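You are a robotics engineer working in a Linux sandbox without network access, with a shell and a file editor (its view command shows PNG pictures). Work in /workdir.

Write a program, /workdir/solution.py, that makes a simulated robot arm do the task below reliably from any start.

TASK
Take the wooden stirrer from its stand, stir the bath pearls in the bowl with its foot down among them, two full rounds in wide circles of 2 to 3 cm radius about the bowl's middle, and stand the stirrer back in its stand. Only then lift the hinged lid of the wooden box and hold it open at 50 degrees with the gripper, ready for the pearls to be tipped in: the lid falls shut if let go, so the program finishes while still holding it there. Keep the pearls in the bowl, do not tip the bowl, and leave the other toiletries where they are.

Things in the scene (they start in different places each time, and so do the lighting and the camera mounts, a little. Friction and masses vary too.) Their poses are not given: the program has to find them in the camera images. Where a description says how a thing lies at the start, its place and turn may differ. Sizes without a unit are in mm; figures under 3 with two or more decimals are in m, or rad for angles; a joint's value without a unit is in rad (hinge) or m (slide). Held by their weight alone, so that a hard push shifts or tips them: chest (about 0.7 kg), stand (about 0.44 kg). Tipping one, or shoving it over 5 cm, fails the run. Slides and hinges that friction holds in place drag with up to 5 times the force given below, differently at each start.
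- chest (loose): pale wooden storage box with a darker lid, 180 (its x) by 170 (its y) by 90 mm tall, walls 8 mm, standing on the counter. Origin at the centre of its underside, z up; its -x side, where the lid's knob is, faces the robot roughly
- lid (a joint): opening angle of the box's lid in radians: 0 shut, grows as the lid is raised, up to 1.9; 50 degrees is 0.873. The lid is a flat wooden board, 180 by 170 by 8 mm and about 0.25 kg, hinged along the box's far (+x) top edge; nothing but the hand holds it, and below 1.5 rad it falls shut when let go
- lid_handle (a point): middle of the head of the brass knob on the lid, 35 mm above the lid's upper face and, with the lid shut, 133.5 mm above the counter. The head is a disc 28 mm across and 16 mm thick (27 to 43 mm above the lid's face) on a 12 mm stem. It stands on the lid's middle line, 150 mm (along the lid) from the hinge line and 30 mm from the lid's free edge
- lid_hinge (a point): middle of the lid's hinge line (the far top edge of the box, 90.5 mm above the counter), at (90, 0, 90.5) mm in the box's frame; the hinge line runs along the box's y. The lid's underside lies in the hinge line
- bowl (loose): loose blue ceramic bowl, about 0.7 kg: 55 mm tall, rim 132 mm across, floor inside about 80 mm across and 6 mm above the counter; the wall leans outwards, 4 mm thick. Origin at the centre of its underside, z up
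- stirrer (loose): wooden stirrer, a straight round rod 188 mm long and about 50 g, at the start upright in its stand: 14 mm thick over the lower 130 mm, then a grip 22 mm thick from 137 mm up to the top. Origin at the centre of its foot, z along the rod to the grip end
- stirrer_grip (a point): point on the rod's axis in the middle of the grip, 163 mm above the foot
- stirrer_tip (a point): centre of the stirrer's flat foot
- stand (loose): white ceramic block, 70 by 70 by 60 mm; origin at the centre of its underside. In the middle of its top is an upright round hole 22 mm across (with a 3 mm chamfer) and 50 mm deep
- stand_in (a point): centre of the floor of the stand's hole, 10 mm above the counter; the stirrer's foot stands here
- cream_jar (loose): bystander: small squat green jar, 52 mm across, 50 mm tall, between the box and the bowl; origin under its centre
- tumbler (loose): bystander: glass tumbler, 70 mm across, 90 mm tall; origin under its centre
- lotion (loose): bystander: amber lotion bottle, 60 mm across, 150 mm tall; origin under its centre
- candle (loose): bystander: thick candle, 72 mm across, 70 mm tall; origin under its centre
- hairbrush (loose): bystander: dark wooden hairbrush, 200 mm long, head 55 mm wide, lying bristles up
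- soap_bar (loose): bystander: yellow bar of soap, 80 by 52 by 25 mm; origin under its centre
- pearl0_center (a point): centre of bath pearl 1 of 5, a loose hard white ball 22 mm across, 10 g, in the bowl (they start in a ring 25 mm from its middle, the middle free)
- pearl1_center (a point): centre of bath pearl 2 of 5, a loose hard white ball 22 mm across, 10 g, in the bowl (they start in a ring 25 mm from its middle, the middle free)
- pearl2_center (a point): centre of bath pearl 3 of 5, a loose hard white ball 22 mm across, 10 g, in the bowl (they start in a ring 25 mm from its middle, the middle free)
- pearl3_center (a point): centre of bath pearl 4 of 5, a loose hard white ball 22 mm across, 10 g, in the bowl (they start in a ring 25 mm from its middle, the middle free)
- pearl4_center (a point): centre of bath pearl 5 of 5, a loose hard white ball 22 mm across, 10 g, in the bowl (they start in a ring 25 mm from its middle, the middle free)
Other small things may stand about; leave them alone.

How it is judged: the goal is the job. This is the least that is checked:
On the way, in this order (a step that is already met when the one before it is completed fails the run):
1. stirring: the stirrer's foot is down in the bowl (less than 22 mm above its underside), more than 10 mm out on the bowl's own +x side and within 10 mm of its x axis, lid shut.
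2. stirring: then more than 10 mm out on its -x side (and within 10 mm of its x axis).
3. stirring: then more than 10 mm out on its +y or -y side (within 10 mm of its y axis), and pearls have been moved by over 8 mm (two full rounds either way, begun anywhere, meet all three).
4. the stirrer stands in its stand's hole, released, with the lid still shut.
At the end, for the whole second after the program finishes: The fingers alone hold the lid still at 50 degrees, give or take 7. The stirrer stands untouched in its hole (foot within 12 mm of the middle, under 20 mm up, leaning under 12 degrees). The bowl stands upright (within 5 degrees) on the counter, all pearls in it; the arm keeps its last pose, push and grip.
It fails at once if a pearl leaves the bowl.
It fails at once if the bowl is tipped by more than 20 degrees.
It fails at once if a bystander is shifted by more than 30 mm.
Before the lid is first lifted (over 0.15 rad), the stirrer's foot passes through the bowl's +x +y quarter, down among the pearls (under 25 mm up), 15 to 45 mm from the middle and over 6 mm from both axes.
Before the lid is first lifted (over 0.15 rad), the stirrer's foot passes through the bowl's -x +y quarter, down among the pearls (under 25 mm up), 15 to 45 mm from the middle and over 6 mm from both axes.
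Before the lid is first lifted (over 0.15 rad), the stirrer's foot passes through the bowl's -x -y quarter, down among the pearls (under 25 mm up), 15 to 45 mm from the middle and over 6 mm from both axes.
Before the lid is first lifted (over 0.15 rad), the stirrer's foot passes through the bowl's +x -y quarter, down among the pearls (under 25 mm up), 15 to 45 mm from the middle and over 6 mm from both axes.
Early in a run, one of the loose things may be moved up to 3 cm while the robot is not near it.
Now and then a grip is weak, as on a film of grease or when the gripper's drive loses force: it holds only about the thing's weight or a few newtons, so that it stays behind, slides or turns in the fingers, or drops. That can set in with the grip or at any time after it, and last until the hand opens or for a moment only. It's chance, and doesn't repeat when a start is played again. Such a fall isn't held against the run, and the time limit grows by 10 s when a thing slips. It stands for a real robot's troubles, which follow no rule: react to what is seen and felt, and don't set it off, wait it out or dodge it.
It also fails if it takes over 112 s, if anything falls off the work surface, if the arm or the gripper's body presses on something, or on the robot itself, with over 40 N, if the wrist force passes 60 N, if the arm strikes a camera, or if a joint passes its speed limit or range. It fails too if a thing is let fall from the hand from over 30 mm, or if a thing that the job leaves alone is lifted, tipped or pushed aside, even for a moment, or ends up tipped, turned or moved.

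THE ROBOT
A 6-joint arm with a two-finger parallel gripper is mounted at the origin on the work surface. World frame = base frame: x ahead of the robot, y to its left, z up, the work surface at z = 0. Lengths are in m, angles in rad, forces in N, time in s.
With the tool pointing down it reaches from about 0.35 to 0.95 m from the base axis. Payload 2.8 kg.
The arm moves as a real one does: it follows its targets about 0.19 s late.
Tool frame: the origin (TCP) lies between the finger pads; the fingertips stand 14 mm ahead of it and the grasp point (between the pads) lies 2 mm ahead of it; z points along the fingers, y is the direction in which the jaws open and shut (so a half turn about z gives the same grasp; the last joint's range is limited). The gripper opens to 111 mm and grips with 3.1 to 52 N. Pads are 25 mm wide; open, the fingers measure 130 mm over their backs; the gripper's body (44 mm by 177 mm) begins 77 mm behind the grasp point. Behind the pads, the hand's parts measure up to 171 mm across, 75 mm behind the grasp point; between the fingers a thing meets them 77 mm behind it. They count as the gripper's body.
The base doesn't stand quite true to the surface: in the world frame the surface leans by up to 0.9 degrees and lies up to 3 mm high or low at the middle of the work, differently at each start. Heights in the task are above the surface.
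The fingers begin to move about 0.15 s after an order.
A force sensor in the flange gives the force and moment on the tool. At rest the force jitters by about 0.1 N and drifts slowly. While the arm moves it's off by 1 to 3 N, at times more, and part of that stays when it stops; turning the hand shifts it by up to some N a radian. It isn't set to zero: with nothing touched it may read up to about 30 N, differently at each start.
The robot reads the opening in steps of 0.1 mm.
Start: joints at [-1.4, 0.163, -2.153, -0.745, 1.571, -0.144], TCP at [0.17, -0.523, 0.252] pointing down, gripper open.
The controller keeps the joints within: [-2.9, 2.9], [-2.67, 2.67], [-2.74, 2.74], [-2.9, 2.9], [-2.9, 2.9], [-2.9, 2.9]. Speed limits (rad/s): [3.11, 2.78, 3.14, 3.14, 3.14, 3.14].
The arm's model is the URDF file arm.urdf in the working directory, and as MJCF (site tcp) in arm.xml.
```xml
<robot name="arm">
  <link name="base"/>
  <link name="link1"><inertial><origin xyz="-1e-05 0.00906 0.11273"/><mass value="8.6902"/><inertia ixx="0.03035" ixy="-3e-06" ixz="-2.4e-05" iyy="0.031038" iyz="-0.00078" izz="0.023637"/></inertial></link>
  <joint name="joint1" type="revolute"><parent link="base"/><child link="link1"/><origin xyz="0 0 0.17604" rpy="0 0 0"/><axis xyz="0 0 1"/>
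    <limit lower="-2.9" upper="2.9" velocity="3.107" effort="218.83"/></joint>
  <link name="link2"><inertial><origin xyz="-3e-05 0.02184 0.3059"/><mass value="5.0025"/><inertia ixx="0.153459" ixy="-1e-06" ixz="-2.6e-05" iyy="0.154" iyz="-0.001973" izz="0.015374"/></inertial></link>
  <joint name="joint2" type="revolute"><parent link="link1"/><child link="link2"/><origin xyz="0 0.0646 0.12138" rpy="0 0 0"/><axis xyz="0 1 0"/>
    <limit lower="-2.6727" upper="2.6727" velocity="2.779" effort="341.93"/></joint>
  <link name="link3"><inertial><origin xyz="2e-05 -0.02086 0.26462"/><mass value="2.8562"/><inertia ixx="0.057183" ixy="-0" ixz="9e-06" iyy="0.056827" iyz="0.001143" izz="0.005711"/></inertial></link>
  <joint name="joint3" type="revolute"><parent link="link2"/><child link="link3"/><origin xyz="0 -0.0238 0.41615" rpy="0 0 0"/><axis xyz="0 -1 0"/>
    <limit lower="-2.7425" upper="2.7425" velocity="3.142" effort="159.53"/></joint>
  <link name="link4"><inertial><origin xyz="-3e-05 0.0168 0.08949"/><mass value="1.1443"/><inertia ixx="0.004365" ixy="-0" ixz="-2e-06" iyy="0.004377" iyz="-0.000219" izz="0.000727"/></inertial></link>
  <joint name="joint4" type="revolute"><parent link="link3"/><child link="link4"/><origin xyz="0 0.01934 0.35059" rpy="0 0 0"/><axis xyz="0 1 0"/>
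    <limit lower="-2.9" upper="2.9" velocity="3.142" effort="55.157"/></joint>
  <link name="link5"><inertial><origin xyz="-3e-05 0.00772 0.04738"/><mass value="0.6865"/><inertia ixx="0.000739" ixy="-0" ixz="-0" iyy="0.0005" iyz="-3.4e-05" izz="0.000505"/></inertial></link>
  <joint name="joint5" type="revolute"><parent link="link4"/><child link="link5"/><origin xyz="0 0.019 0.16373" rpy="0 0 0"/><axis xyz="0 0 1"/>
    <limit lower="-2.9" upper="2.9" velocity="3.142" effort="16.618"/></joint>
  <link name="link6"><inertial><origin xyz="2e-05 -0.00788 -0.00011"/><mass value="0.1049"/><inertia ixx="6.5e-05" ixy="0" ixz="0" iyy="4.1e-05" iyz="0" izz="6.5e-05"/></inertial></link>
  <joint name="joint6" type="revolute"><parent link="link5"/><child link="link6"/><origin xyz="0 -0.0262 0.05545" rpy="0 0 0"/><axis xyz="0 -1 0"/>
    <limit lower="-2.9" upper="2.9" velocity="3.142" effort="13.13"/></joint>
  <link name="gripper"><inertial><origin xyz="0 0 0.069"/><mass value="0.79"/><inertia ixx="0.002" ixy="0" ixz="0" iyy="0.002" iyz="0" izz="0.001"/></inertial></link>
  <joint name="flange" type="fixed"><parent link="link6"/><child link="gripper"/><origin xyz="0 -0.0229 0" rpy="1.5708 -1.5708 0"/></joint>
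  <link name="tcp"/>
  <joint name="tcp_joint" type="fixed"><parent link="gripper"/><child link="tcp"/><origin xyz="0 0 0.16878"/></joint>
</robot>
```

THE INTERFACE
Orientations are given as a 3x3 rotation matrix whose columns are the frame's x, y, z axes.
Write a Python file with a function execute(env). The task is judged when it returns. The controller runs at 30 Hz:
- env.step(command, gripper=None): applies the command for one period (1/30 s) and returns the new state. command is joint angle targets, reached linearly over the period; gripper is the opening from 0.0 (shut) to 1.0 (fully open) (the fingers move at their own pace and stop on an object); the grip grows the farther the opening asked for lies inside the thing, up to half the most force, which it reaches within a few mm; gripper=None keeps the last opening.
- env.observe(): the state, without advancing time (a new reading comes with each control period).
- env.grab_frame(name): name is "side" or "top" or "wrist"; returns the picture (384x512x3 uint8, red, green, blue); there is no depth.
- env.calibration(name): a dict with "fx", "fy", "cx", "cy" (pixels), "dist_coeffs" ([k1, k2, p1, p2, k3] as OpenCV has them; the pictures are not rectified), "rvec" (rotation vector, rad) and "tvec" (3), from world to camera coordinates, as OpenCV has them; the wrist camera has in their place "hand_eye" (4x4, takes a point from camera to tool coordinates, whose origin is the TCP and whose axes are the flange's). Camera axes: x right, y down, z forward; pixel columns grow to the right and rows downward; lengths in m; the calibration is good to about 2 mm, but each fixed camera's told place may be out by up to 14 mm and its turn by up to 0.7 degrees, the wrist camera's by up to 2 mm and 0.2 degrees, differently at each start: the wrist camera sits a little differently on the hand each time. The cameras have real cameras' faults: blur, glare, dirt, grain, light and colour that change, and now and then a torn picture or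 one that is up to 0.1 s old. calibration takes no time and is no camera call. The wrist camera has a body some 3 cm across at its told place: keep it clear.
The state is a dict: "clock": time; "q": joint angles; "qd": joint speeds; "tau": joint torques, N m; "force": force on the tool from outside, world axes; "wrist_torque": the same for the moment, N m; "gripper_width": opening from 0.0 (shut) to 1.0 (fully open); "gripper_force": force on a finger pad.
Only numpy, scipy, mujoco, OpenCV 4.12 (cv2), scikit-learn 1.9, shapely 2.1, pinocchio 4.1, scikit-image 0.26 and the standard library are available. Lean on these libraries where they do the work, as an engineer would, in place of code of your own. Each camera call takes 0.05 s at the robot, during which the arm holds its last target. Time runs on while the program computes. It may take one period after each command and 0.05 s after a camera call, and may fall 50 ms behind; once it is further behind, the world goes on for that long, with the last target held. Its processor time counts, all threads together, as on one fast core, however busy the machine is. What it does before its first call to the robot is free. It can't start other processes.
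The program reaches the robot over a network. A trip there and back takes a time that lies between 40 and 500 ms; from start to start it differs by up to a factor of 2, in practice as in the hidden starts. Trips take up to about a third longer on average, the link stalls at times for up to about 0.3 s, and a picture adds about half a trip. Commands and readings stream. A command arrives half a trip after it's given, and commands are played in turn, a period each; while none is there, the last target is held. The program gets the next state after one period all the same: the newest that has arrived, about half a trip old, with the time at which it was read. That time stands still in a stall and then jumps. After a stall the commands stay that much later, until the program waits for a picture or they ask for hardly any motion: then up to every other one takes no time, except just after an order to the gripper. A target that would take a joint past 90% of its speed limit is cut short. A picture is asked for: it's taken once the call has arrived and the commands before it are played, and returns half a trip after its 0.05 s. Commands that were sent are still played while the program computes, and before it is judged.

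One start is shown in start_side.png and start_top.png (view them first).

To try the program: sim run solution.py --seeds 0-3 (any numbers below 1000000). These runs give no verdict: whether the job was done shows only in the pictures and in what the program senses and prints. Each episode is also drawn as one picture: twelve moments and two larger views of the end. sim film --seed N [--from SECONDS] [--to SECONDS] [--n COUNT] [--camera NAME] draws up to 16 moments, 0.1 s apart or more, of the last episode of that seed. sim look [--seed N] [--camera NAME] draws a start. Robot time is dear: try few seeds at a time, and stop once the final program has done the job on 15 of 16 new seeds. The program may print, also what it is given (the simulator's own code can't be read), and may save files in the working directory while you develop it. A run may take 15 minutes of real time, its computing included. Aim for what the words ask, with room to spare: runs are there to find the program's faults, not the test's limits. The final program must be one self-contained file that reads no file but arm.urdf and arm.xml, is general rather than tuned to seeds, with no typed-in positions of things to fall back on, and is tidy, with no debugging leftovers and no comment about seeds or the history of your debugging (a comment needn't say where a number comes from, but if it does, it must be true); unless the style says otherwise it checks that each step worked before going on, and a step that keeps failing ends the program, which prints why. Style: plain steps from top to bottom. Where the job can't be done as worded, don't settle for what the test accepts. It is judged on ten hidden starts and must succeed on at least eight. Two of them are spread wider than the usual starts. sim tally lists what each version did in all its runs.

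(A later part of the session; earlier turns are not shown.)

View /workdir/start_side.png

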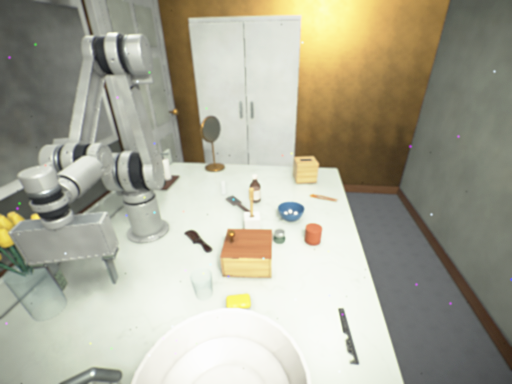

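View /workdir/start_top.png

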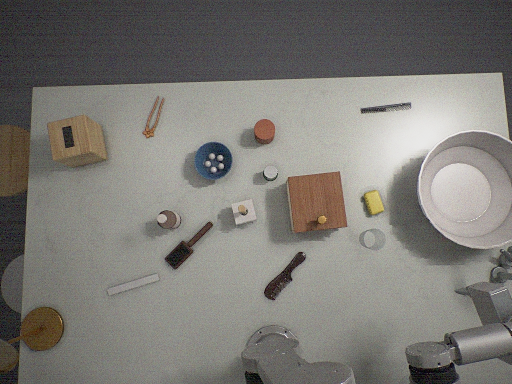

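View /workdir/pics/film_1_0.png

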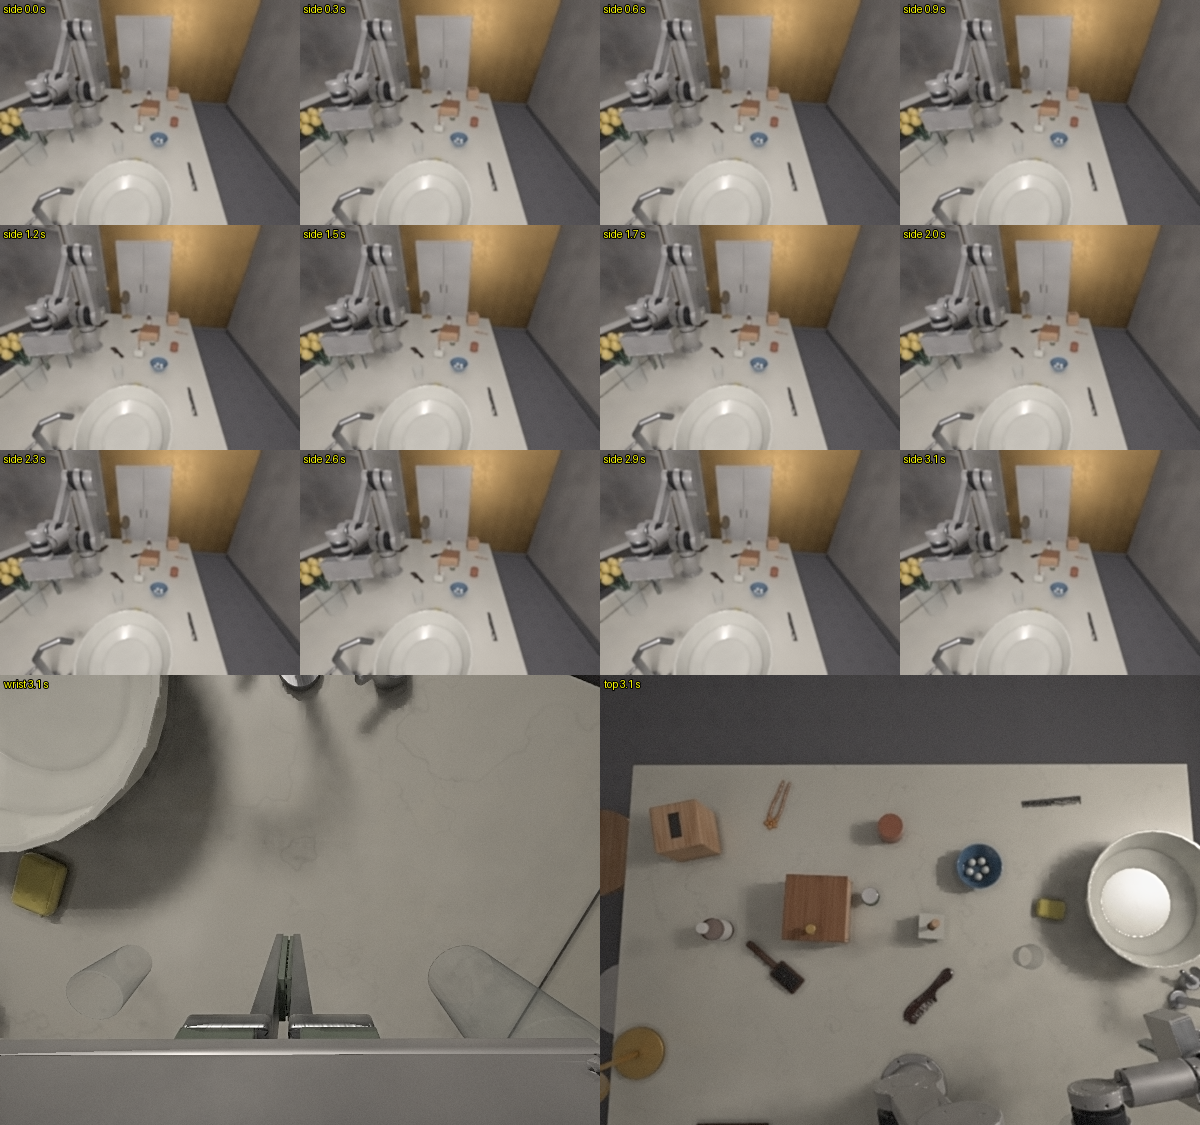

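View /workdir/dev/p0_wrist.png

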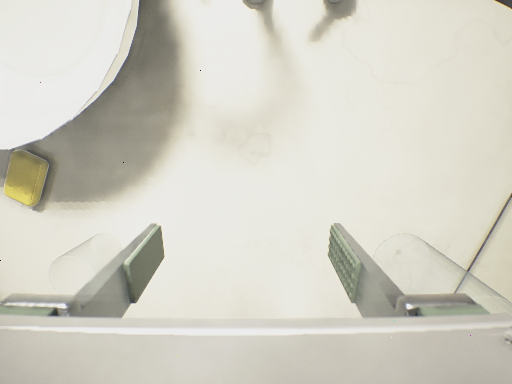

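```bash
cd /workdir; mkdir -p dev/data; cat > dev/probe1.py <<'E'
import numpy as np, cv2, pickle, mujoco, time, hashlib
from scipy.spatial.transform import Rotation as Rot
m=mujoco.MjModel.from_xml_path('arm.xml');d=mujoco.MjData(m)
def fk(q):
    d.qpos[:]=q;mujoco.mj_kinematics(m,d);return d.site_xpos[0].copy(),d.site_xmat[0].reshape(3,3).copy()
def ik(p,R,q):
    q=q.copy();J=np.zeros((6,6))
    for i in range(100):
        p0,R0=fk(q);e=np.r_[p-p0,Rot.from_matrix(R@R0.T).as_rotvec()]
        if np.abs(e).max()<1e-5:break
        mujoco.mj_comPos(m,d);mujoco.mj_jacSite(m,d,J[:3],J[3:],0)
        dq=J.T@np.linalg.solve(J@J.T+1e-5*np.eye(6),e);q+=dq*min(1,.3/np.abs(dq).max())
    return q
def down(yaw,pitch): return Rot.from_euler('ZY',[yaw,-pitch]).as_matrix()@np.diag([1.,-1,-1])
def execute(env):
    np.set_printoptions(precision=4,suppress=True)
    q=env.observe()['q'];log=[]
    cal={n:env.calibration(n) for n in ('top','side','wrist')}
    fixed={n:env.grab_frame(n) for n in ('top','side')}
    for p,yaw,pit in [((.42,-.22,.38),0,.45),((.42,0,.38),0,.45),((.42,.22,.38),0,.45),((.55,.15,.27),0,.1),((.5,0,.27),0,.1),((.55,-.15,.27),0,.1)]:
        q1=ik(np.array(p),down(yaw,pit),q);n=int(30*max(1,np.abs(q1-q).max()*1.5))
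        for i in range(1,n+1):
            t=i/n;s=env.step(q+(q1-q)*(t**3*(10-15*t+6*t*t)))
        q=q1;tr=[]
        for i in range(15): s=env.step(q);tr.append(1000*np.linalg.norm(fk(s['q'])[0]-p))
        im=env.grab_frame('wrist');s=env.observe()
        print(q,np.round(tr[::2],1),1000*(fk(s['q'])[0]-p),s['clock'],s['force'])
        log.append((im,s['q']))
    pickle.dump((cal,fixed,log),open('/workdir/dev/data/survey_%s.pkl'%hashlib.md5(cal['top']['tvec'].tobytes()).hexdigest()[:4],'wb'))
if __name__=='__main__':
    q=np.array([-1.4, 0.163, -2.153, -0.745, 1.571, -0.144])
    for p,yaw,pit in [((.42,-.22,.38),0,.45),((.42,0,.38),0,.45),((.42,.22,.38),0,.45),((.55,.15,.27),0,.1),((.5,0,.27),0,.1),((.4,0,.17),0,0),((.75,0,.23),0,-.45)]:
        q=ik(np.array(p),down(yaw,pit),q);print(q.round(2),fk(q)[0].round(3),d.xpos[3:6].round(2).tolist())
E
python3 dev/probe1.py; MUJOCO_GL=osmesa python3 -c "
import mujoco;m=mujoco.MjModel.from_xml_path('arm.xml');r=mujoco.Renderer(m);print('ok')" 2>&1 | tail -1; MUJOCO_GL=egl python3 -c "
import mujoco;m=mujoco.MjModel.from_xml_path('arm.xml');r=mujoco.Renderer(m);print('ok')" 2>&1 | tail -1
```

```text
[-0.8  -0.29 -2.43 -0.9   1.89 -0.75] [ 0.42 -0.22  0.38] [[-0.05, 0.11, 0.7], [0.17, -0.08, 0.51], [0.29, -0.18, 0.56]]
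[-0.25 -0.44 -2.59 -1.01  1.68 -0.22] [ 0.42 -0.    0.38] [[-0.16, 0.08, 0.67], [0.13, 0.03, 0.48], [0.28, 0.01, 0.55]]
[ 0.39 -0.22 -2.46 -1.09  1.4   0.36] [0.42 0.22 0.38] [[-0.1, 0.0, 0.7], [0.15, 0.13, 0.49], [0.28, 0.2, 0.55]]
[ 0.13  0.17 -2.16 -0.86  1.56  0.13] [0.55 0.15 0.27] [[0.07, 0.05, 0.71], [0.31, 0.1, 0.47], [0.47, 0.14, 0.48]]
[-0.17  0.01 -2.34 -0.89  1.59 -0.17] [0.5  0.   0.27] [[0.01, 0.04, 0.71], [0.26, 0.02, 0.47], [0.42, 0.01, 0.48]]
[-0.2   0.09 -2.66 -1.18  1.57 -0.2 ] [0.4  0.   0.17] [[0.05, 0.03, 0.71], [0.18, 0.02, 0.39], [0.35, 0.01, 0.39]]
[-0.09  0.8  -0.96  0.26  1.53 -0.08] [0.75 0.   0.23] [[0.3, 0.01, 0.59], [0.65, -0.0, 0.52], [0.8, 0.0, 0.45]]
AttributeError: 'NoneType' object has no attribute 'glGetError'
AttributeError: 'NoneType' object has no attribute 'eglQueryString'
```

```bash
cd /workdir; sim run dev/probe1.py --seeds 8-9; sim run dev/probe1.py --seeds 11; ls dev/data; python3 -c "
import cv2,numpy as np,pickle,glob
for k,f in enumerate(sorted(glob.glob('dev/data/survey*'))):
  c,fx,log=pickle.load(open(f,'rb'));im=[l[0][...,::-1] for l in log]
  cv2.imwrite(f'dev/m{k}.png',np.vstack([np.hstack(im[:3]),np.hstack(im[3:])]))"
```

View /workdir/dev/m0.png

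View /workdir/dev/m1.png

View /workdir/dev/m2.png

```text
seed 8: ran (13.04 s)
  peaks (forces smoothed over 0.04 s; joint_speed as a share of its limit): {'wrist_N': 1.79, 'joint_speed': 0.36}
  printed:
    [-0.7977 -0.2859 -2.4313 -0.9     1.8874 -0.7453] [99.  63.4 39.6 19.5 10.2  6.1  3.4  2.4] [ 0.006  -0.5544 -0.9106] 2.4417 [5.7109 0.8696 9.2407]
    [-0.2458 -0.4397 -2.5859 -1.0136  1.6768 -0.2222] [49.  30.6 18.3  7.9  3.2  1.4  0.8  0.7] [ 0.0613 -0.25   -0.1266] 4.2833 [5.8059 0.8183 9.2287]
    [ 0.3918 -0.221  -2.4578 -1.0859  1.4039  0.3562] [60.1 36.9 21.5 11.5  6.3  3.7  2.3  1.7] [-0.0434 -0.4088 -0.0426] 6.125 [5.3702 0.0644 9.4731]
    [ 0.132   0.1735 -2.1601 -0.8619  1.5577  0.1314] [47.4 30.2 17.2  8.8  4.6  2.8  2.2  1.8] [0.0194 0.2069 1.1507] 7.9667 [6.441  0.9581 8.6405]
    [-0.1662  0.0145 -2.3433 -0.8857  1.5873 -0.1654] [35.2 22.  12.3  6.1  3.1  1.5  1.1  1.1] [ 0.0142  0.1963 -0.1494] 9.8083 [6.7706 1.0729 8.568 ]
    [-0.4213  0.1698 -2.1581 -0.8484  1.6116 -0.4194] [38.1 25.6 13.5  6.7  3.1  1.6  1.2  1.2] [0.0366 0.2086 0.1372] 11.65 [6.7486 0.9462 7.8073]
seed 9: ran (12.57 s)
  peaks (forces smoothed over 0.04 s; joint_speed as a share of its limit): {'wrist_N': 1.79, 'joint_speed': 0.36}
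  printed:
    [-0.7977 -0.2859 -2.4313 -0.9     1.8874 -0.7453] [80.2 49.  27.  14.   7.5  4.3  2.8  2.1] [-0.0183 -0.6484 -0.8855] 2.2667 [-6.4958 -0.3294 -6.4458]
    [-0.2458 -0.4397 -2.5859 -1.0136  1.6768 -0.2222] [39.3 23.1 11.8  5.1  2.1  1.   0.7  0.7] [ 0.0677 -0.2857 -0.1257] 4.05 [-6.4608  0.1624 -6.6684]
    [ 0.3918 -0.221  -2.4578 -1.0859  1.4039  0.3562] [46.6 28.5 15.8  8.4  4.9  2.9  1.9  1.5] [-0.0523 -0.4662 -0.0463] 5.8333 [-6.7438 -0.2476 -6.8061]
    [ 0.132   0.1735 -2.1601 -0.8619  1.5577  0.1314] [38.3 23.1 12.4  6.3  3.5  2.4  2.   1.7] [0.0163 0.2321 1.1593] 7.625 [-6.4912  0.3592 -7.012 ]
    [-0.1662  0.0145 -2.3433 -0.8857  1.5873 -0.1654] [28.2 16.7  8.8  4.2  2.   1.3  1.1  1. ] [ 0.0144  0.2155 -0.1712] 9.4167 [-6.3686  0.3172 -7.2249]
    [-0.4213  0.1698 -2.1581 -0.8484  1.6116 -0.4194] [30.7 18.3  9.6  4.6  2.2  1.3  1.2  1.2] [0.0421 0.2411 0.1668] 11.2 [-6.3233 -0.1536 -6.947 ]
seed 8 drawn, picture: /workdir/pics/film_3_8.png
seed 9 drawn, picture: /workdir/pics/film_3_9.png
2 run
seed 11: ran (12.28 s)
  peaks (forces smoothed over 0.04 s; joint_speed as a share of its limit): {'wrist_N': 1.8, 'joint_speed': 0.36}
  printed:
    [-0.7977 -0.2859 -2.4313 -0.9     1.8874 -0.7453] [67.2 39.4 20.8 10.3  5.4  3.3  2.4  1.9] [-0.0726 -0.6218 -1.0101] 2.1833 [-7.1244  5.5686 -5.0047]
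    [-0.2458 -0.4397 -2.5859 -1.0136  1.6768 -0.2222] [32.7 18.3  8.7  3.6  1.5  0.8  0.7  0.7] [ 0.0699 -0.3124 -0.1258] 3.925 [-7.2319  5.3579 -4.9741]
    [ 0.3918 -0.221  -2.4578 -1.0859  1.4039  0.3562] [39.2 23.1 12.4  6.8  4.   2.5  1.7  1.4] [-0.0553 -0.4864 -0.0438] 5.675 [-7.4118  5.4785 -5.5238]
    [ 0.132   0.1735 -2.1601 -0.8619  1.5577  0.1314] [32.2 18.6  9.6  5.   3.   2.2  1.9  1.6] [0.0092 0.2588 1.1637] 7.425 [-5.8843  5.9164 -5.2096]
    [-0.1662  0.0145 -2.3433 -0.8857  1.5873 -0.1654] [23.5 13.3  6.7  3.1  1.6  1.2  1.1  1. ] [ 0.0192  0.2476 -0.2061] 9.1667 [-5.5722  5.5266 -5.1156]
    [-0.4213  0.1698 -2.1581 -0.8484  1.6116 -0.4194] [25.6 14.6  7.3  3.4  1.7  1.2  1.2  1.1] [0.0435 0.255  0.1792] 10.9167 [-5.5299  5.5776 -5.6898]
seed 11 drawn, picture: /workdir/pics/film_4_11.png
1 run
survey_ac09.pkl
survey_acd5.pkl
survey_b076.pkl
```

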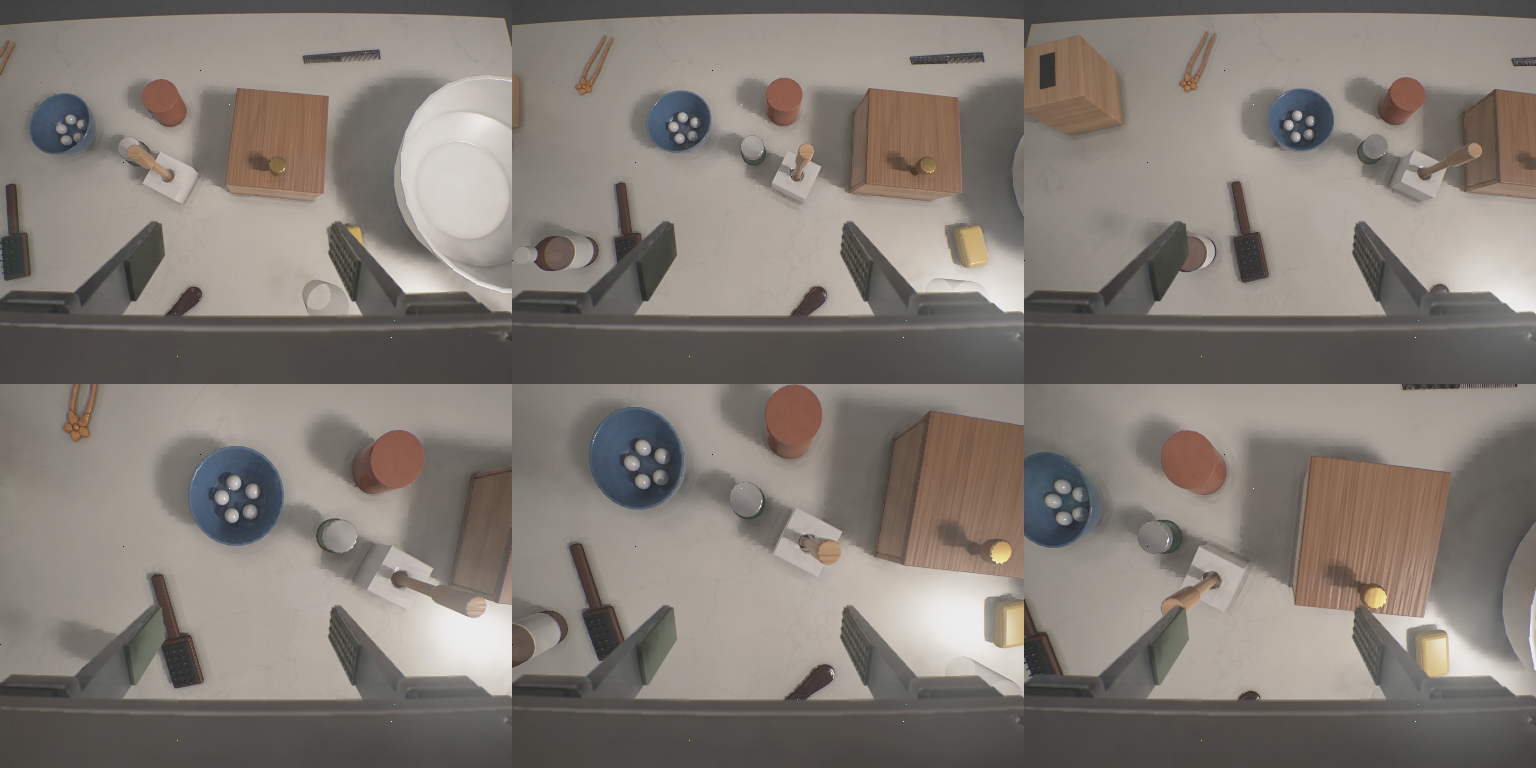

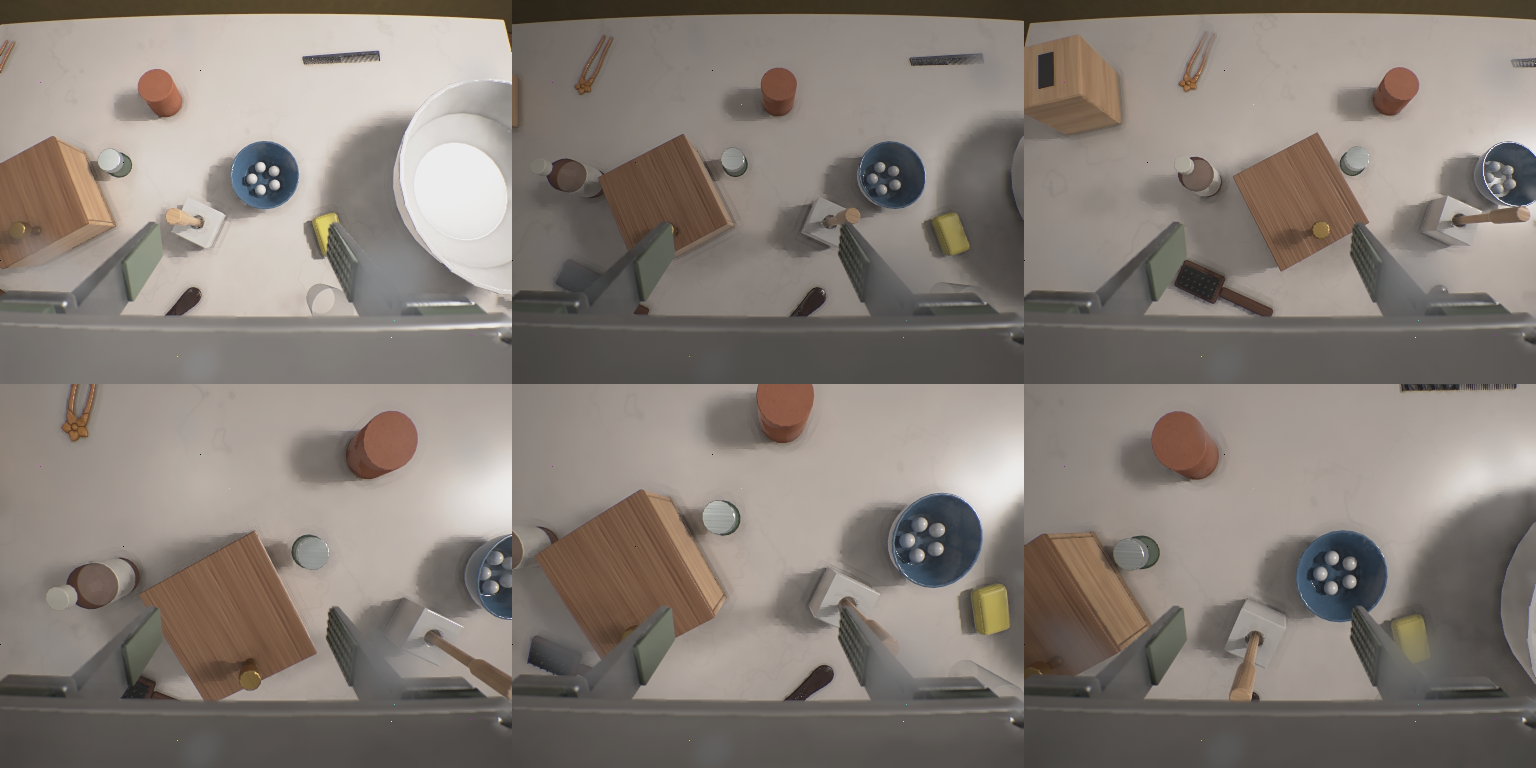

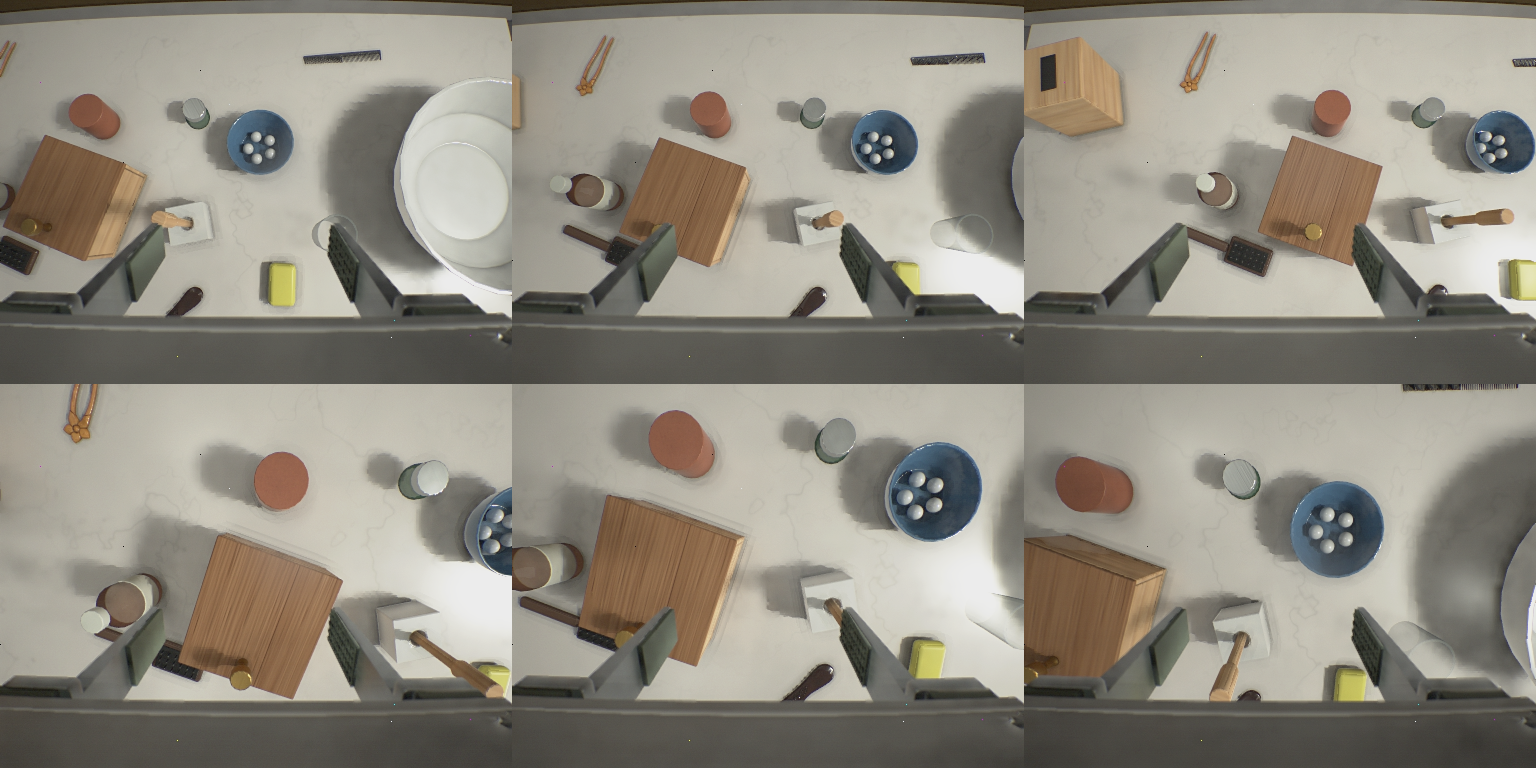

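```bash
cd /workdir; cat > solution.py <<'E'
"""Stir the bath pearls, stand the stirrer back in its stand, then hold the box's lid open.

Things are found with the wrist camera: a coarse search by colour, then a fit of the thing's
known outline to the edges in several pictures. Lengths are in m, angles in rad.
"""
from dataclasses import dataclass

import cv2
import mujoco
import numpy as np
from scipy.optimize import least_squares
from scipy.spatial.transform import Rotation

X, Y, Z = np.eye(3)

# The robot
PERIOD = 1 / 30
JOINT_RANGE = np.array([2.9, 2.67, 2.74, 2.9, 2.9, 2.9])
JOINT_SPEED = 1.6
FULL_OPENING = 0.111
GRASP_AHEAD = 0.002

# The things
ROD_LENGTH, ROD_GRIP_AT, SHAFT_RADIUS, GRIP_RADIUS = 0.188, 0.163, 0.007, 0.011
SHAFT_END, GRIP_START = 0.130, 0.137
STAND_WIDTH, STAND_HEIGHT, HOLE_DEPTH = 0.070, 0.060, 0.050
BOWL_RADIUS, BOWL_HEIGHT, BOWL_FLOOR, PEARL_RADIUS = 0.066, 0.055, 0.006, 0.011
BOX_SIZE = np.array([0.180, 0.170, 0.0985])
HINGE = np.array([0.090, 0.0, 0.0905])
KNOB = np.array([-0.060, 0.0, 0.1335])
KNOB_WIDTH = 0.028


class Failed(Exception):
    """A step cannot be done."""


# ---------------------------------------------------------------- geometry

@dataclass
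class Pose:
    p: np.ndarray
    R: np.ndarray

    def __matmul__(self, other):
        return Pose(self.p + self.R @ other.p, self.R @ other.R)

    def inverse(self):
        return Pose(-self.R.T @ self.p, self.R.T)

    def apply(self, points):
        return np.asarray(points) @ self.R.T + self.p

    def shifted(self, offset):
        return Pose(self.p + offset, self.R)

    @property
    def axis(self):
        return self.R[:, 2]

    @property
    def yaw(self):
        return np.arctan2(self.R[1, 0], self.R[0, 0])


def unit(v):
    return v / (np.linalg.norm(v, axis=-1, keepdims=True) + 1e-12)


def turn(rotvec):
    return Rotation.from_rotvec(rotvec).as_matrix()


def pointing_down(yaw=0.0, pitch=0.0):
    """Tool orientation with the camera side towards `yaw` and the fingers raised that way by `pitch`."""
    return turn(yaw * Z) @ turn(-pitch * Y) @ np.diag([1.0, -1.0, -1.0])


def rod_pose(foot, axis):
    return Pose(np.asarray(foot, float), Rotation.align_vectors([axis], [Z])[0].as_matrix())


def grid(*axes):
    return np.stack(np.meshgrid(*axes, indexing="ij"), axis=-1)


def plane_grid(centre, half_x, half_y, step):
    """Points of a level rectangle about `centre`, as an (nx, ny, 3) array."""
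    xs, ys = (np.arange(-round(h / step), round(h / step) + 1) * step for h in (half_x, half_y))
    return centre + grid(xs, ys, [0.0])[:, :, 0]


def ring(count):
    angles = np.arange(count) * 2 * np.pi / count
    return np.stack([np.cos(angles), np.sin(angles), np.zeros(count)], axis=1)


# ---------------------------------------------------------------- pictures

class View:
    """A wrist picture with the pose it was taken from and maps of its colours."""

    def __init__(self, image, calibration, tool, opening):
        self.calibration = calibration
        self.tool = tool
        hand_eye = np.asarray(calibration["hand_eye"])
        camera = tool @ Pose(hand_eye[:3, 3], hand_eye[:3, :3])
        self.eye = camera.p
        self.to_camera = camera.inverse()
        self.free = self._not_covered_by_hand(image.shape[:2], opening)

        rgb = cv2.GaussianBlur(image.astype(np.float32), (0, 0), 0.8)
        self.grey = rgb.mean(axis=2)
        # The counter fills most of the bright part of any picture and serves as the white reference.
        sample = rgb[::4, ::4][self.free[::4, ::4] > 0]
        sample = sample[sample.mean(axis=1) >= np.median(sample.mean(axis=1))]
        red = rgb[..., 0]
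        blue = rgb[..., 2] * np.median(sample[:, 0] / (sample[:, 2] + 1e-3))
        self.warmth = red - blue
        tint = self.warmth / (red + blue + 12)
        self.wood = np.clip((tint - 0.04) / 0.10, 0, 1)
        self.blue = np.clip((-tint - 0.05) / 0.12, 0, 1)

    def _not_covered_by_hand(self, shape, opening):
        fingers = [[(x, side * (opening / 2 + y), z)
                    for z, back in ((0.015, 0.009), (-0.060, 0.020)) for x in (-0.0145, 0.0145) for y in (-0.001, back)]
                   for side in (-1, 1)]
        knuckles = [grid([-0.015, 0.017], side * (opening / 2 + np.array([0, 0.045])), [-0.056, -0.075])
                    for side in (-1, 1)]
        body = grid([-0.022, 0.024], [-0.11, 0.11], [-0.074, -0.10])
        free = np.ones(shape, np.uint8)
        for part in (*fingers, *knuckles, body):
            corners = self.project(self.tool.apply(np.reshape(part, (-1, 3))))
            cv2.fillConvexPoly(free, cv2.convexHull(np.round(corners).astype(np.int32)), 0)
        return cv2.erode(free, np.ones((3, 3), np.uint8)).astype(np.float32)

    def project(self, points):
        c = self.calibration
        k1, k2, p1, p2, k3 = c["dist_coeffs"]
        local = self.to_camera.apply(points)
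        depth = np.maximum(local[..., 2], 1e-3)
        x, y = local[..., 0] / depth, local[..., 1] / depth
        r2 = np.minimum(x * x + y * y, 2.5)
        radial = 1 + r2 * (k1 + r2 * (k2 + r2 * k3))
        u = x * radial + 2 * p1 * x * y + p2 * (r2 + 2 * x * x)
        v = y * radial + 2 * p2 * x * y + p1 * (r2 + 2 * y * y)
        return np.stack([c["fx"] * u + c["cx"], c["fy"] * v + c["cy"]], axis=-1)

    def read(self, layer, pixels):
        """Values of a map at `pixels`, and whether the scene is in sight there."""
        where = pixels.reshape(len(pixels), -1, 2).astype(np.float32)
        values, free = (cv2.remap(m, where, None, cv2.INTER_LINEAR).reshape(pixels.shape[:-1])
                        for m in (layer, self.free))
        return values, free > 0.99

    def at(self, layer, points):
        return self.read(layer, self.project(points))


def mean_colour(views, colour, points):
    """Share of a colour at world points, averaged over the views that see them."""
    values, seen = zip(*(view.at(getattr(view, colour), points) for view in views))
    return ((np.array(values) * seen).sum(axis=0) / np.maximum(np.sum(seen, axis=0), 1)).astype(np.float32)


# ---------------------------------------------------------------- outlines
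# An outline function takes the camera's place in the thing's frame and gives points on the
# silhouette, the silhouette's direction there, and a direction that leads out of the thing.

def bowl_outline(eye):
    outward = ring(72)
    return BOWL_RADIUS * outward + (BOWL_HEIGHT - 0.001) * Z, np.cross(Z, outward), outward


def box_outline(eye):
    half, centre = BOX_SIZE / 2, BOX_SIZE[2] / 2 * Z
    points, tangents, outward = [], [], []
    for along, a, b in ((X, Y, Z), (Y, X, Z), (Z, X, Y)):
        for first, second in ((a, b), (a, -b), (-a, b), (-a, -b)):
            middle = centre + (first + second) * half
            if (first @ (eye - middle) > 0) != (second @ (eye - middle) > 0):
                for s in np.linspace(-0.9, 0.9, int(along @ half / 0.004)):
                    points.append(middle + s * along * half)
                    tangents.append(along)
                    outward.append(first + second)
    return np.array(points), np.array(tangents), np.array(outward)


def rod_outline(eye, hidden_below=0.0):
    towards = unit(eye * [1, 1, 0])
    distance = np.hypot(*eye[:2])
    points, tangents, outward = [], [], []
    for radius, start, stop in ((SHAFT_RADIUS, hidden_below, SHAFT_END), (GRIP_RADIUS, GRIP_START, ROD_LENGTH)):
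        grazing = np.arccos(min(radius / distance, 1.0))
        for side in (turn(grazing * Z) @ towards, turn(-grazing * Z) @ towards):
            for height in np.arange(start + 0.003, stop - 0.002, 0.004):
                points.append(radius * side + height * Z)
                tangents.append(Z)
                outward.append(side)
    rims = [(GRIP_RADIUS, ROD_LENGTH, 1), (GRIP_RADIUS, GRIP_START, -1)]
    if not hidden_below:
        rims.append((SHAFT_RADIUS, 0.0, -1))
    for radius, height, facing in rims:
        for side in ring(32):
            point = radius * side + height * Z
            on_silhouette = (side @ (eye - point) > 0) != (facing * (eye[2] - height) > 0)
            before_shaft = height == GRIP_START and radius * abs(np.cross(side, towards)[2]) < SHAFT_RADIUS + 0.001
            if on_silhouette and not before_shaft:
                points.append(point)
                tangents.append(np.cross(Z, side))
                outward.append(side + facing * Z)
    return np.array(points), np.array(tangents), np.array(outward)


def match_edges(view, pose, outline, sign, reach):
    """For each outline point in sight, the colour edge within `reach` pixels across the outline."""
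    points, tangents, outward = outline(pose.inverse().apply(view.eye))
    pixels = view.project(pose.apply(points))
    along = unit(view.project(pose.apply(points + 1e-3 * tangents)) - pixels)
    normals = along[:, ::-1] * [1, -1]
    away = view.project(pose.apply(points + 1e-3 * outward)) - pixels
    normals *= np.sign((normals * away).sum(axis=1))[:, None]

    offsets = np.arange(-reach - 1, reach + 1.01, 0.5)
    profiles, seen = view.read(view.warmth, pixels[:, None] + offsets[:, None] * normals[:, None])
    fall = sign * (profiles[:, :-4] - profiles[:, 4:]) * (seen[:, :-4] & seen[:, 4:])
    offsets = offsets[2:-2]
    best = (fall * (1 - 0.4 * (offsets / reach) ** 2)).argmax(axis=1)
    strength = fall[np.arange(len(fall)), best]
    weights = np.maximum(fall - 0.5 * strength[:, None], 0) * (abs(offsets - offsets[best, None]) <= 2)
    found = (weights * offsets).sum(axis=1) / (weights.sum(axis=1) + 1e-6)
    in_sight = seen[:, abs(np.arange(seen.shape[1]) - seen.shape[1] // 2) <= 4].all(axis=1)
    keep = in_sight & (strength > 4)
    return points[keep], (pixels + found[:, None] * normals)[keep], normals[keep], in_sight.sum()


def fit_outline(views, guess, outline, spread, sign=1, reaches=(8, 4, 3)):
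    """Refine a pose on warm (sign 1) or blue (sign -1) edges.

    `spread` is how far the guess may be out: three shifts and three turns in the thing's frame.
    Returns the pose and the share of the outline that lies on an edge, in the worst view.
    """
    def moved(x):
        return guess @ Pose(x[:3] * spread[:3], turn(x[3:] * spread[3:]))

    def misses(x):
        pose = moved(x)
        return [((view.project(pose.apply(points)) - edges) * normals).sum(axis=1)
                for view, (points, edges, normals, _) in zip(views, matches)]

    x = np.zeros(6)
    for reach in reaches:
        matches = [match_edges(view, moved(x), outline, sign, reach) for view in views]
        x = least_squares(lambda x: np.concatenate([*misses(x), 0.5 * x]), x,
                          loss="cauchy", f_scale=reach / 4, max_nfev=12, ftol=1e-4).x
    support = [(abs(miss) < 1.3).sum() / max(match[3], 20) for miss, match in zip(misses(x), matches)]
    return moved(x), min(support)


# ---------------------------------------------------------------- searches

def search_bowl(views, area):
    """Best place for a blue disc among the points of `area`, which lie at the rim's height."""
    step = area[0, 1, 1] - area[0, 0, 1]
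    radius = np.linalg.norm(plane_grid(0, 0.085, 0.085, step), axis=2)
    inside = (radius < BOWL_RADIUS) & (radius > 0.040)
    around = (radius >= BOWL_RADIUS) & (radius < 0.085)
    template = inside / inside.sum() - around / around.sum()
    score = cv2.filter2D(mean_colour(views, "blue", area), -1, template, borderType=cv2.BORDER_CONSTANT)
    return Pose(area.reshape(-1, 3)[score.argmax()] - BOWL_HEIGHT * Z, np.eye(3)), score.max()


def search_box(views, area):
    """Best pose for a wooden rectangle among the points of `area`, which lie at the lid's height."""
    step = area[0, 1, 1] - area[0, 0, 1]
    wood = mean_colour(views, "wood", area) ** 2
    offsets = plane_grid(0, 0.15, 0.15, step)
    best = (None, -np.inf)
    for yaw in np.radians(np.arange(-88, 90, 4)):
        beyond = (abs(offsets @ turn(yaw * Z))[..., :2] - BOX_SIZE[:2] / 2).max(axis=2)
        inside = np.clip(0.5 - beyond / step, 0, 1)
        template = (inside - (1 - inside) * (beyond < 0.020)) / inside.sum()
        score = cv2.filter2D(wood, -1, template, borderType=cv2.BORDER_CONSTANT)
        if score.max() > best[1]:
            best = Pose(area.reshape(-1, 3)[score.argmax()] - BOX_SIZE[2] * Z, turn(yaw * Z)), score.max()
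    return best


def rod_scores(views, feet, axes, hidden_below=0.0):
    """How much each foot and axis looks like the stirrer: wood on the rod and none beside it."""
    heights = np.linspace(hidden_below + 0.004, ROD_LENGTH - 0.004, 14)
    radii = np.where(heights < GRIP_START, SHAFT_RADIUS, GRIP_RADIUS)[:, None]
    centres = feet[:, None] + heights[:, None] * axes[:, None]
    total, count = 0, 0
    for view in views:
        across = unit(np.cross(axes, view.eye - feet))[:, None]
        (left, _), (a, a_seen), (b, b_seen), (right, _) = (
            view.at(view.wood, centres + across * offset)
            for offset in (-radii - 0.005, 0.004 - radii, radii - 0.004, radii + 0.005))
        seen = a_seen & b_seen
        total = total + (((a + b) / 2 - np.maximum(left, right)) * seen).sum(axis=1)
        count = count + seen.sum(axis=1)
    return total / np.maximum(count, 0.7 * len(heights) * len(views))
E
cat > dev/off1.py <<'E'
import sys,time,pickle,glob;sys.path[:0]=['/workdir','/workdir/dev']
from solution import *
from probe1 import fk
np.set_printoptions(precision=4,suppress=True)
def draw(im,v,pose,outline,col):
    P,_,_=outline(pose.inverse().apply(v.eye))
    for u in v.project(pose.apply(P)): cv2.circle(im,tuple(int(round(a*1)) for a in u),0,col,-1)
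for k,f in enumerate(sorted(glob.glob('dev/data/survey*'))):
    c,fx,log=pickle.load(open(f,'rb'))
    t=time.process_time();V=[View(im,c['wrist'],Pose(*fk(q)),.111) for im,q in log];print('views',time.process_time()-t)
    S=V[:3]
    t=time.process_time();b,s=search_bowl(S,plane_grid(np.array([.6,0,.055]),.35,.55,.005));print('bowl',b.p,s,time.process_time()-t)
    for vs in (S,V[3:],V):
        t=time.process_time();b2,s=fit_outline(vs,b,bowl_outline,np.array([.02,.02,.01,.003,.003,.001]),-1);print('   ',b2.p,s,time.process_time()-t)
    t=time.process_time();x,s=search_box(S,plane_grid(np.array([.6,0,.0985]),.35,.55,.005));print('box',x.p,x.yaw,s,time.process_time()-t)
    for vs in (S,V[3:],V):
        t=time.process_time();x2,s=fit_outline(vs,x,box_outline,np.array([.02,.02,.01,.005,.005,.2]));print('   ',x2.p,x2.yaw,x2.axis,s,time.process_time()-t)
    t=time.process_time();F=plane_grid(np.array([.55,0,.01]),.25,.42,.005).reshape(-1,3);sc=rod_scores(S,F,np.tile(Z,(len(F),1)),.055);i=sc.argmax()
    print('rod',F[i],sc[i],sc[np.linalg.norm(F-F[i],axis=1)>.03].max(),time.process_time()-t)
    ro=lambda e:rod_outline(e,.055)
    for vs in (S,V[3:],V):
        t=time.process_time();r,s=fit_outline(vs,rod_pose(F[i],Z),ro,np.array([.02,.02,.01,.1,.1,.001]));print('   ',r.p,r.axis,r.apply(.163*Z),s,time.process_time()-t)
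    ims=[]
    for v,(im,q) in zip(V,log):
        im=im[...,::-1].copy();im[v.free==0]//=2
        draw(im,v,b2,bowl_outline,(0,255,255));draw(im,v,x2,box_outline,(0,255,0));draw(im,v,r,ro,(255,0,0));ims.append(im)
    cv2.imwrite(f'dev/m{k}.png',np.vstack([np.hstack(ims[:3]),np.hstack(ims[3:])]))
E
python3 dev/off1.py
```

View /workdir/dev/m2.png

```text
views 0.10329570600000015
bowl [0.65 0.17 0.  ] 0.73445284 0.011795965999999991
    [ 0.6507  0.1694 -0.0054] 0.5416666666666666 0.049847151999999895
    [ 0.6512  0.1703 -0.0058] 0.82 0.04996043200000022
    [ 0.6511  0.1701 -0.0059] 0.5972222222222222 0.11402974099999996
box [ 0.59 -0.27  0.  ] -0.06981317007977318 0.88608843 0.14763218600000005
    [ 0.5958 -0.2726 -0.0017] -0.10563922788087624 [0.0192 0.0445 0.9988] 0.4307692307692308 0.06665267900000016
    [ 0.596  -0.2707 -0.0023] -0.10486121809016821 [ 0.0055 -0.0045  1.    ] 0.717391304347826 0.07102544100000019
    [ 0.5958 -0.2714 -0.0015] -0.10454871106683117 [0.0106 0.0198 0.9997] 0.5 0.12704170599999998
rod [ 0.54 -0.06  0.01] 0.7194495428176153 0.18326481994317503 0.5146459559999998
    [ 0.5402 -0.0603  0.0084] [0.0056 0.0027 1.    ] [ 0.5411 -0.0599  0.1714] 0.5783132530120482 0.07787668400000003
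    [ 0.5402 -0.0633  0.0067] [0.0101 0.0153 0.9998] [ 0.5418 -0.0608  0.1696] 0.5542168674698795 0.087152868
    [ 0.54   -0.062   0.0072] [0.0107 0.0106 0.9999] [ 0.5418 -0.0603  0.1702] 0.5662650602409639 0.14964230600000006
views 0.11170290000000005
bowl [ 0.54  -0.245  0.   ] 0.758533 0.015721996999999988
    [ 0.5417 -0.2455  0.0006] 0.7924528301886793 0.08046940599999974
    [ 0.5423 -0.2458  0.0006] 0.9393939393939394 0.08342224700000012
    [ 0.5422 -0.2458  0.0005] 0.7878787878787878 0.09827226399999978
box [0.485 0.175 0.   ] 0.4886921905584123 0.8985767 0.15168714800000016
    [ 0.4868  0.1792 -0.0058] 0.4900266703799798 [ 0.0343 -0.0158  0.9993] 0.8271604938271605 0.06254105799999987
    [ 0.4869  0.1785 -0.0055] 0.4897315670641466 [0.008  0.0101 0.9999] 0.9555555555555556 0.06882583099999984
    [ 0.4866  0.179  -0.005 ] 0.48885469787038033 [ 0.0247 -0.0154  0.9996] 0.6666666666666666 0.10946818800000013
rod [ 0.455 -0.12   0.01 ] 0.7547522458163175 0.1907447350991739 0.5079675049999999
    [ 0.4526 -0.1147  0.009 ] [ 0.0077 -0.0227  0.9997] [ 0.4538 -0.1184  0.1719] 0.6309523809523809 0.07847223499999956
    [ 0.4549 -0.1209  0.0121] [-0.0105  0.013   0.9999] [ 0.4532 -0.1187  0.1751] 0.0 0.07906734399999937
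    [ 0.4533 -0.1204  0.009 ] [0.0036 0.009  1.    ] [ 0.4539 -0.119   0.1719] 0.0 0.12457025600000016
views 0.06813800000000025
bowl [ 0.605 -0.235  0.   ] 0.8065661 0.010599194999999284
    [ 0.6069 -0.2372 -0.0002] 0.7076923076923077 0.040825188000000345
    [ 0.608  -0.237  -0.0009] 0.8181818181818182 0.05055206300000048
    [ 0.6077 -0.2373 -0.0009] 0.7313432835820896 0.07923805599999945
box [0.49 0.13 0.  ] 1.2566370614359172 0.8001979 0.14839426600000039
    [ 0.5006  0.1444 -0.0224] 1.2322612697187532 [-0.038  -0.1054  0.9937] 0.2727272727272727 0.08728653799999986
    [ 0.4931  0.1386 -0.0123] 1.2245620434139153 [-0.0437 -0.0296  0.9986] 0.5555555555555556 0.10663752700000018
    [ 0.494   0.1443 -0.0184] 1.2412464997754873 [ 0.0097 -0.0994  0.995 ] 0.11764705882352941 0.14791450600000022
rod [ 0.45  -0.095  0.01 ] 0.9103307981748838 0.27829237907163556 0.43909120300000026
    [ 0.4505 -0.0944  0.0046] [ 0.0063 -0.0252  0.9997] [ 0.4515 -0.0985  0.1676] 0.7142857142857143 0.07375691299999954
    [ 0.4525 -0.1009  0.0097] [-0.0149  0.0154  0.9998] [ 0.45   -0.0984  0.1726] 0.35 0.07595099300000019
    [ 0.4511 -0.1004  0.005 ] [0.0018 0.0104 0.9999] [ 0.4514 -0.0987  0.168 ] 0.45 0.14196995300000026
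```

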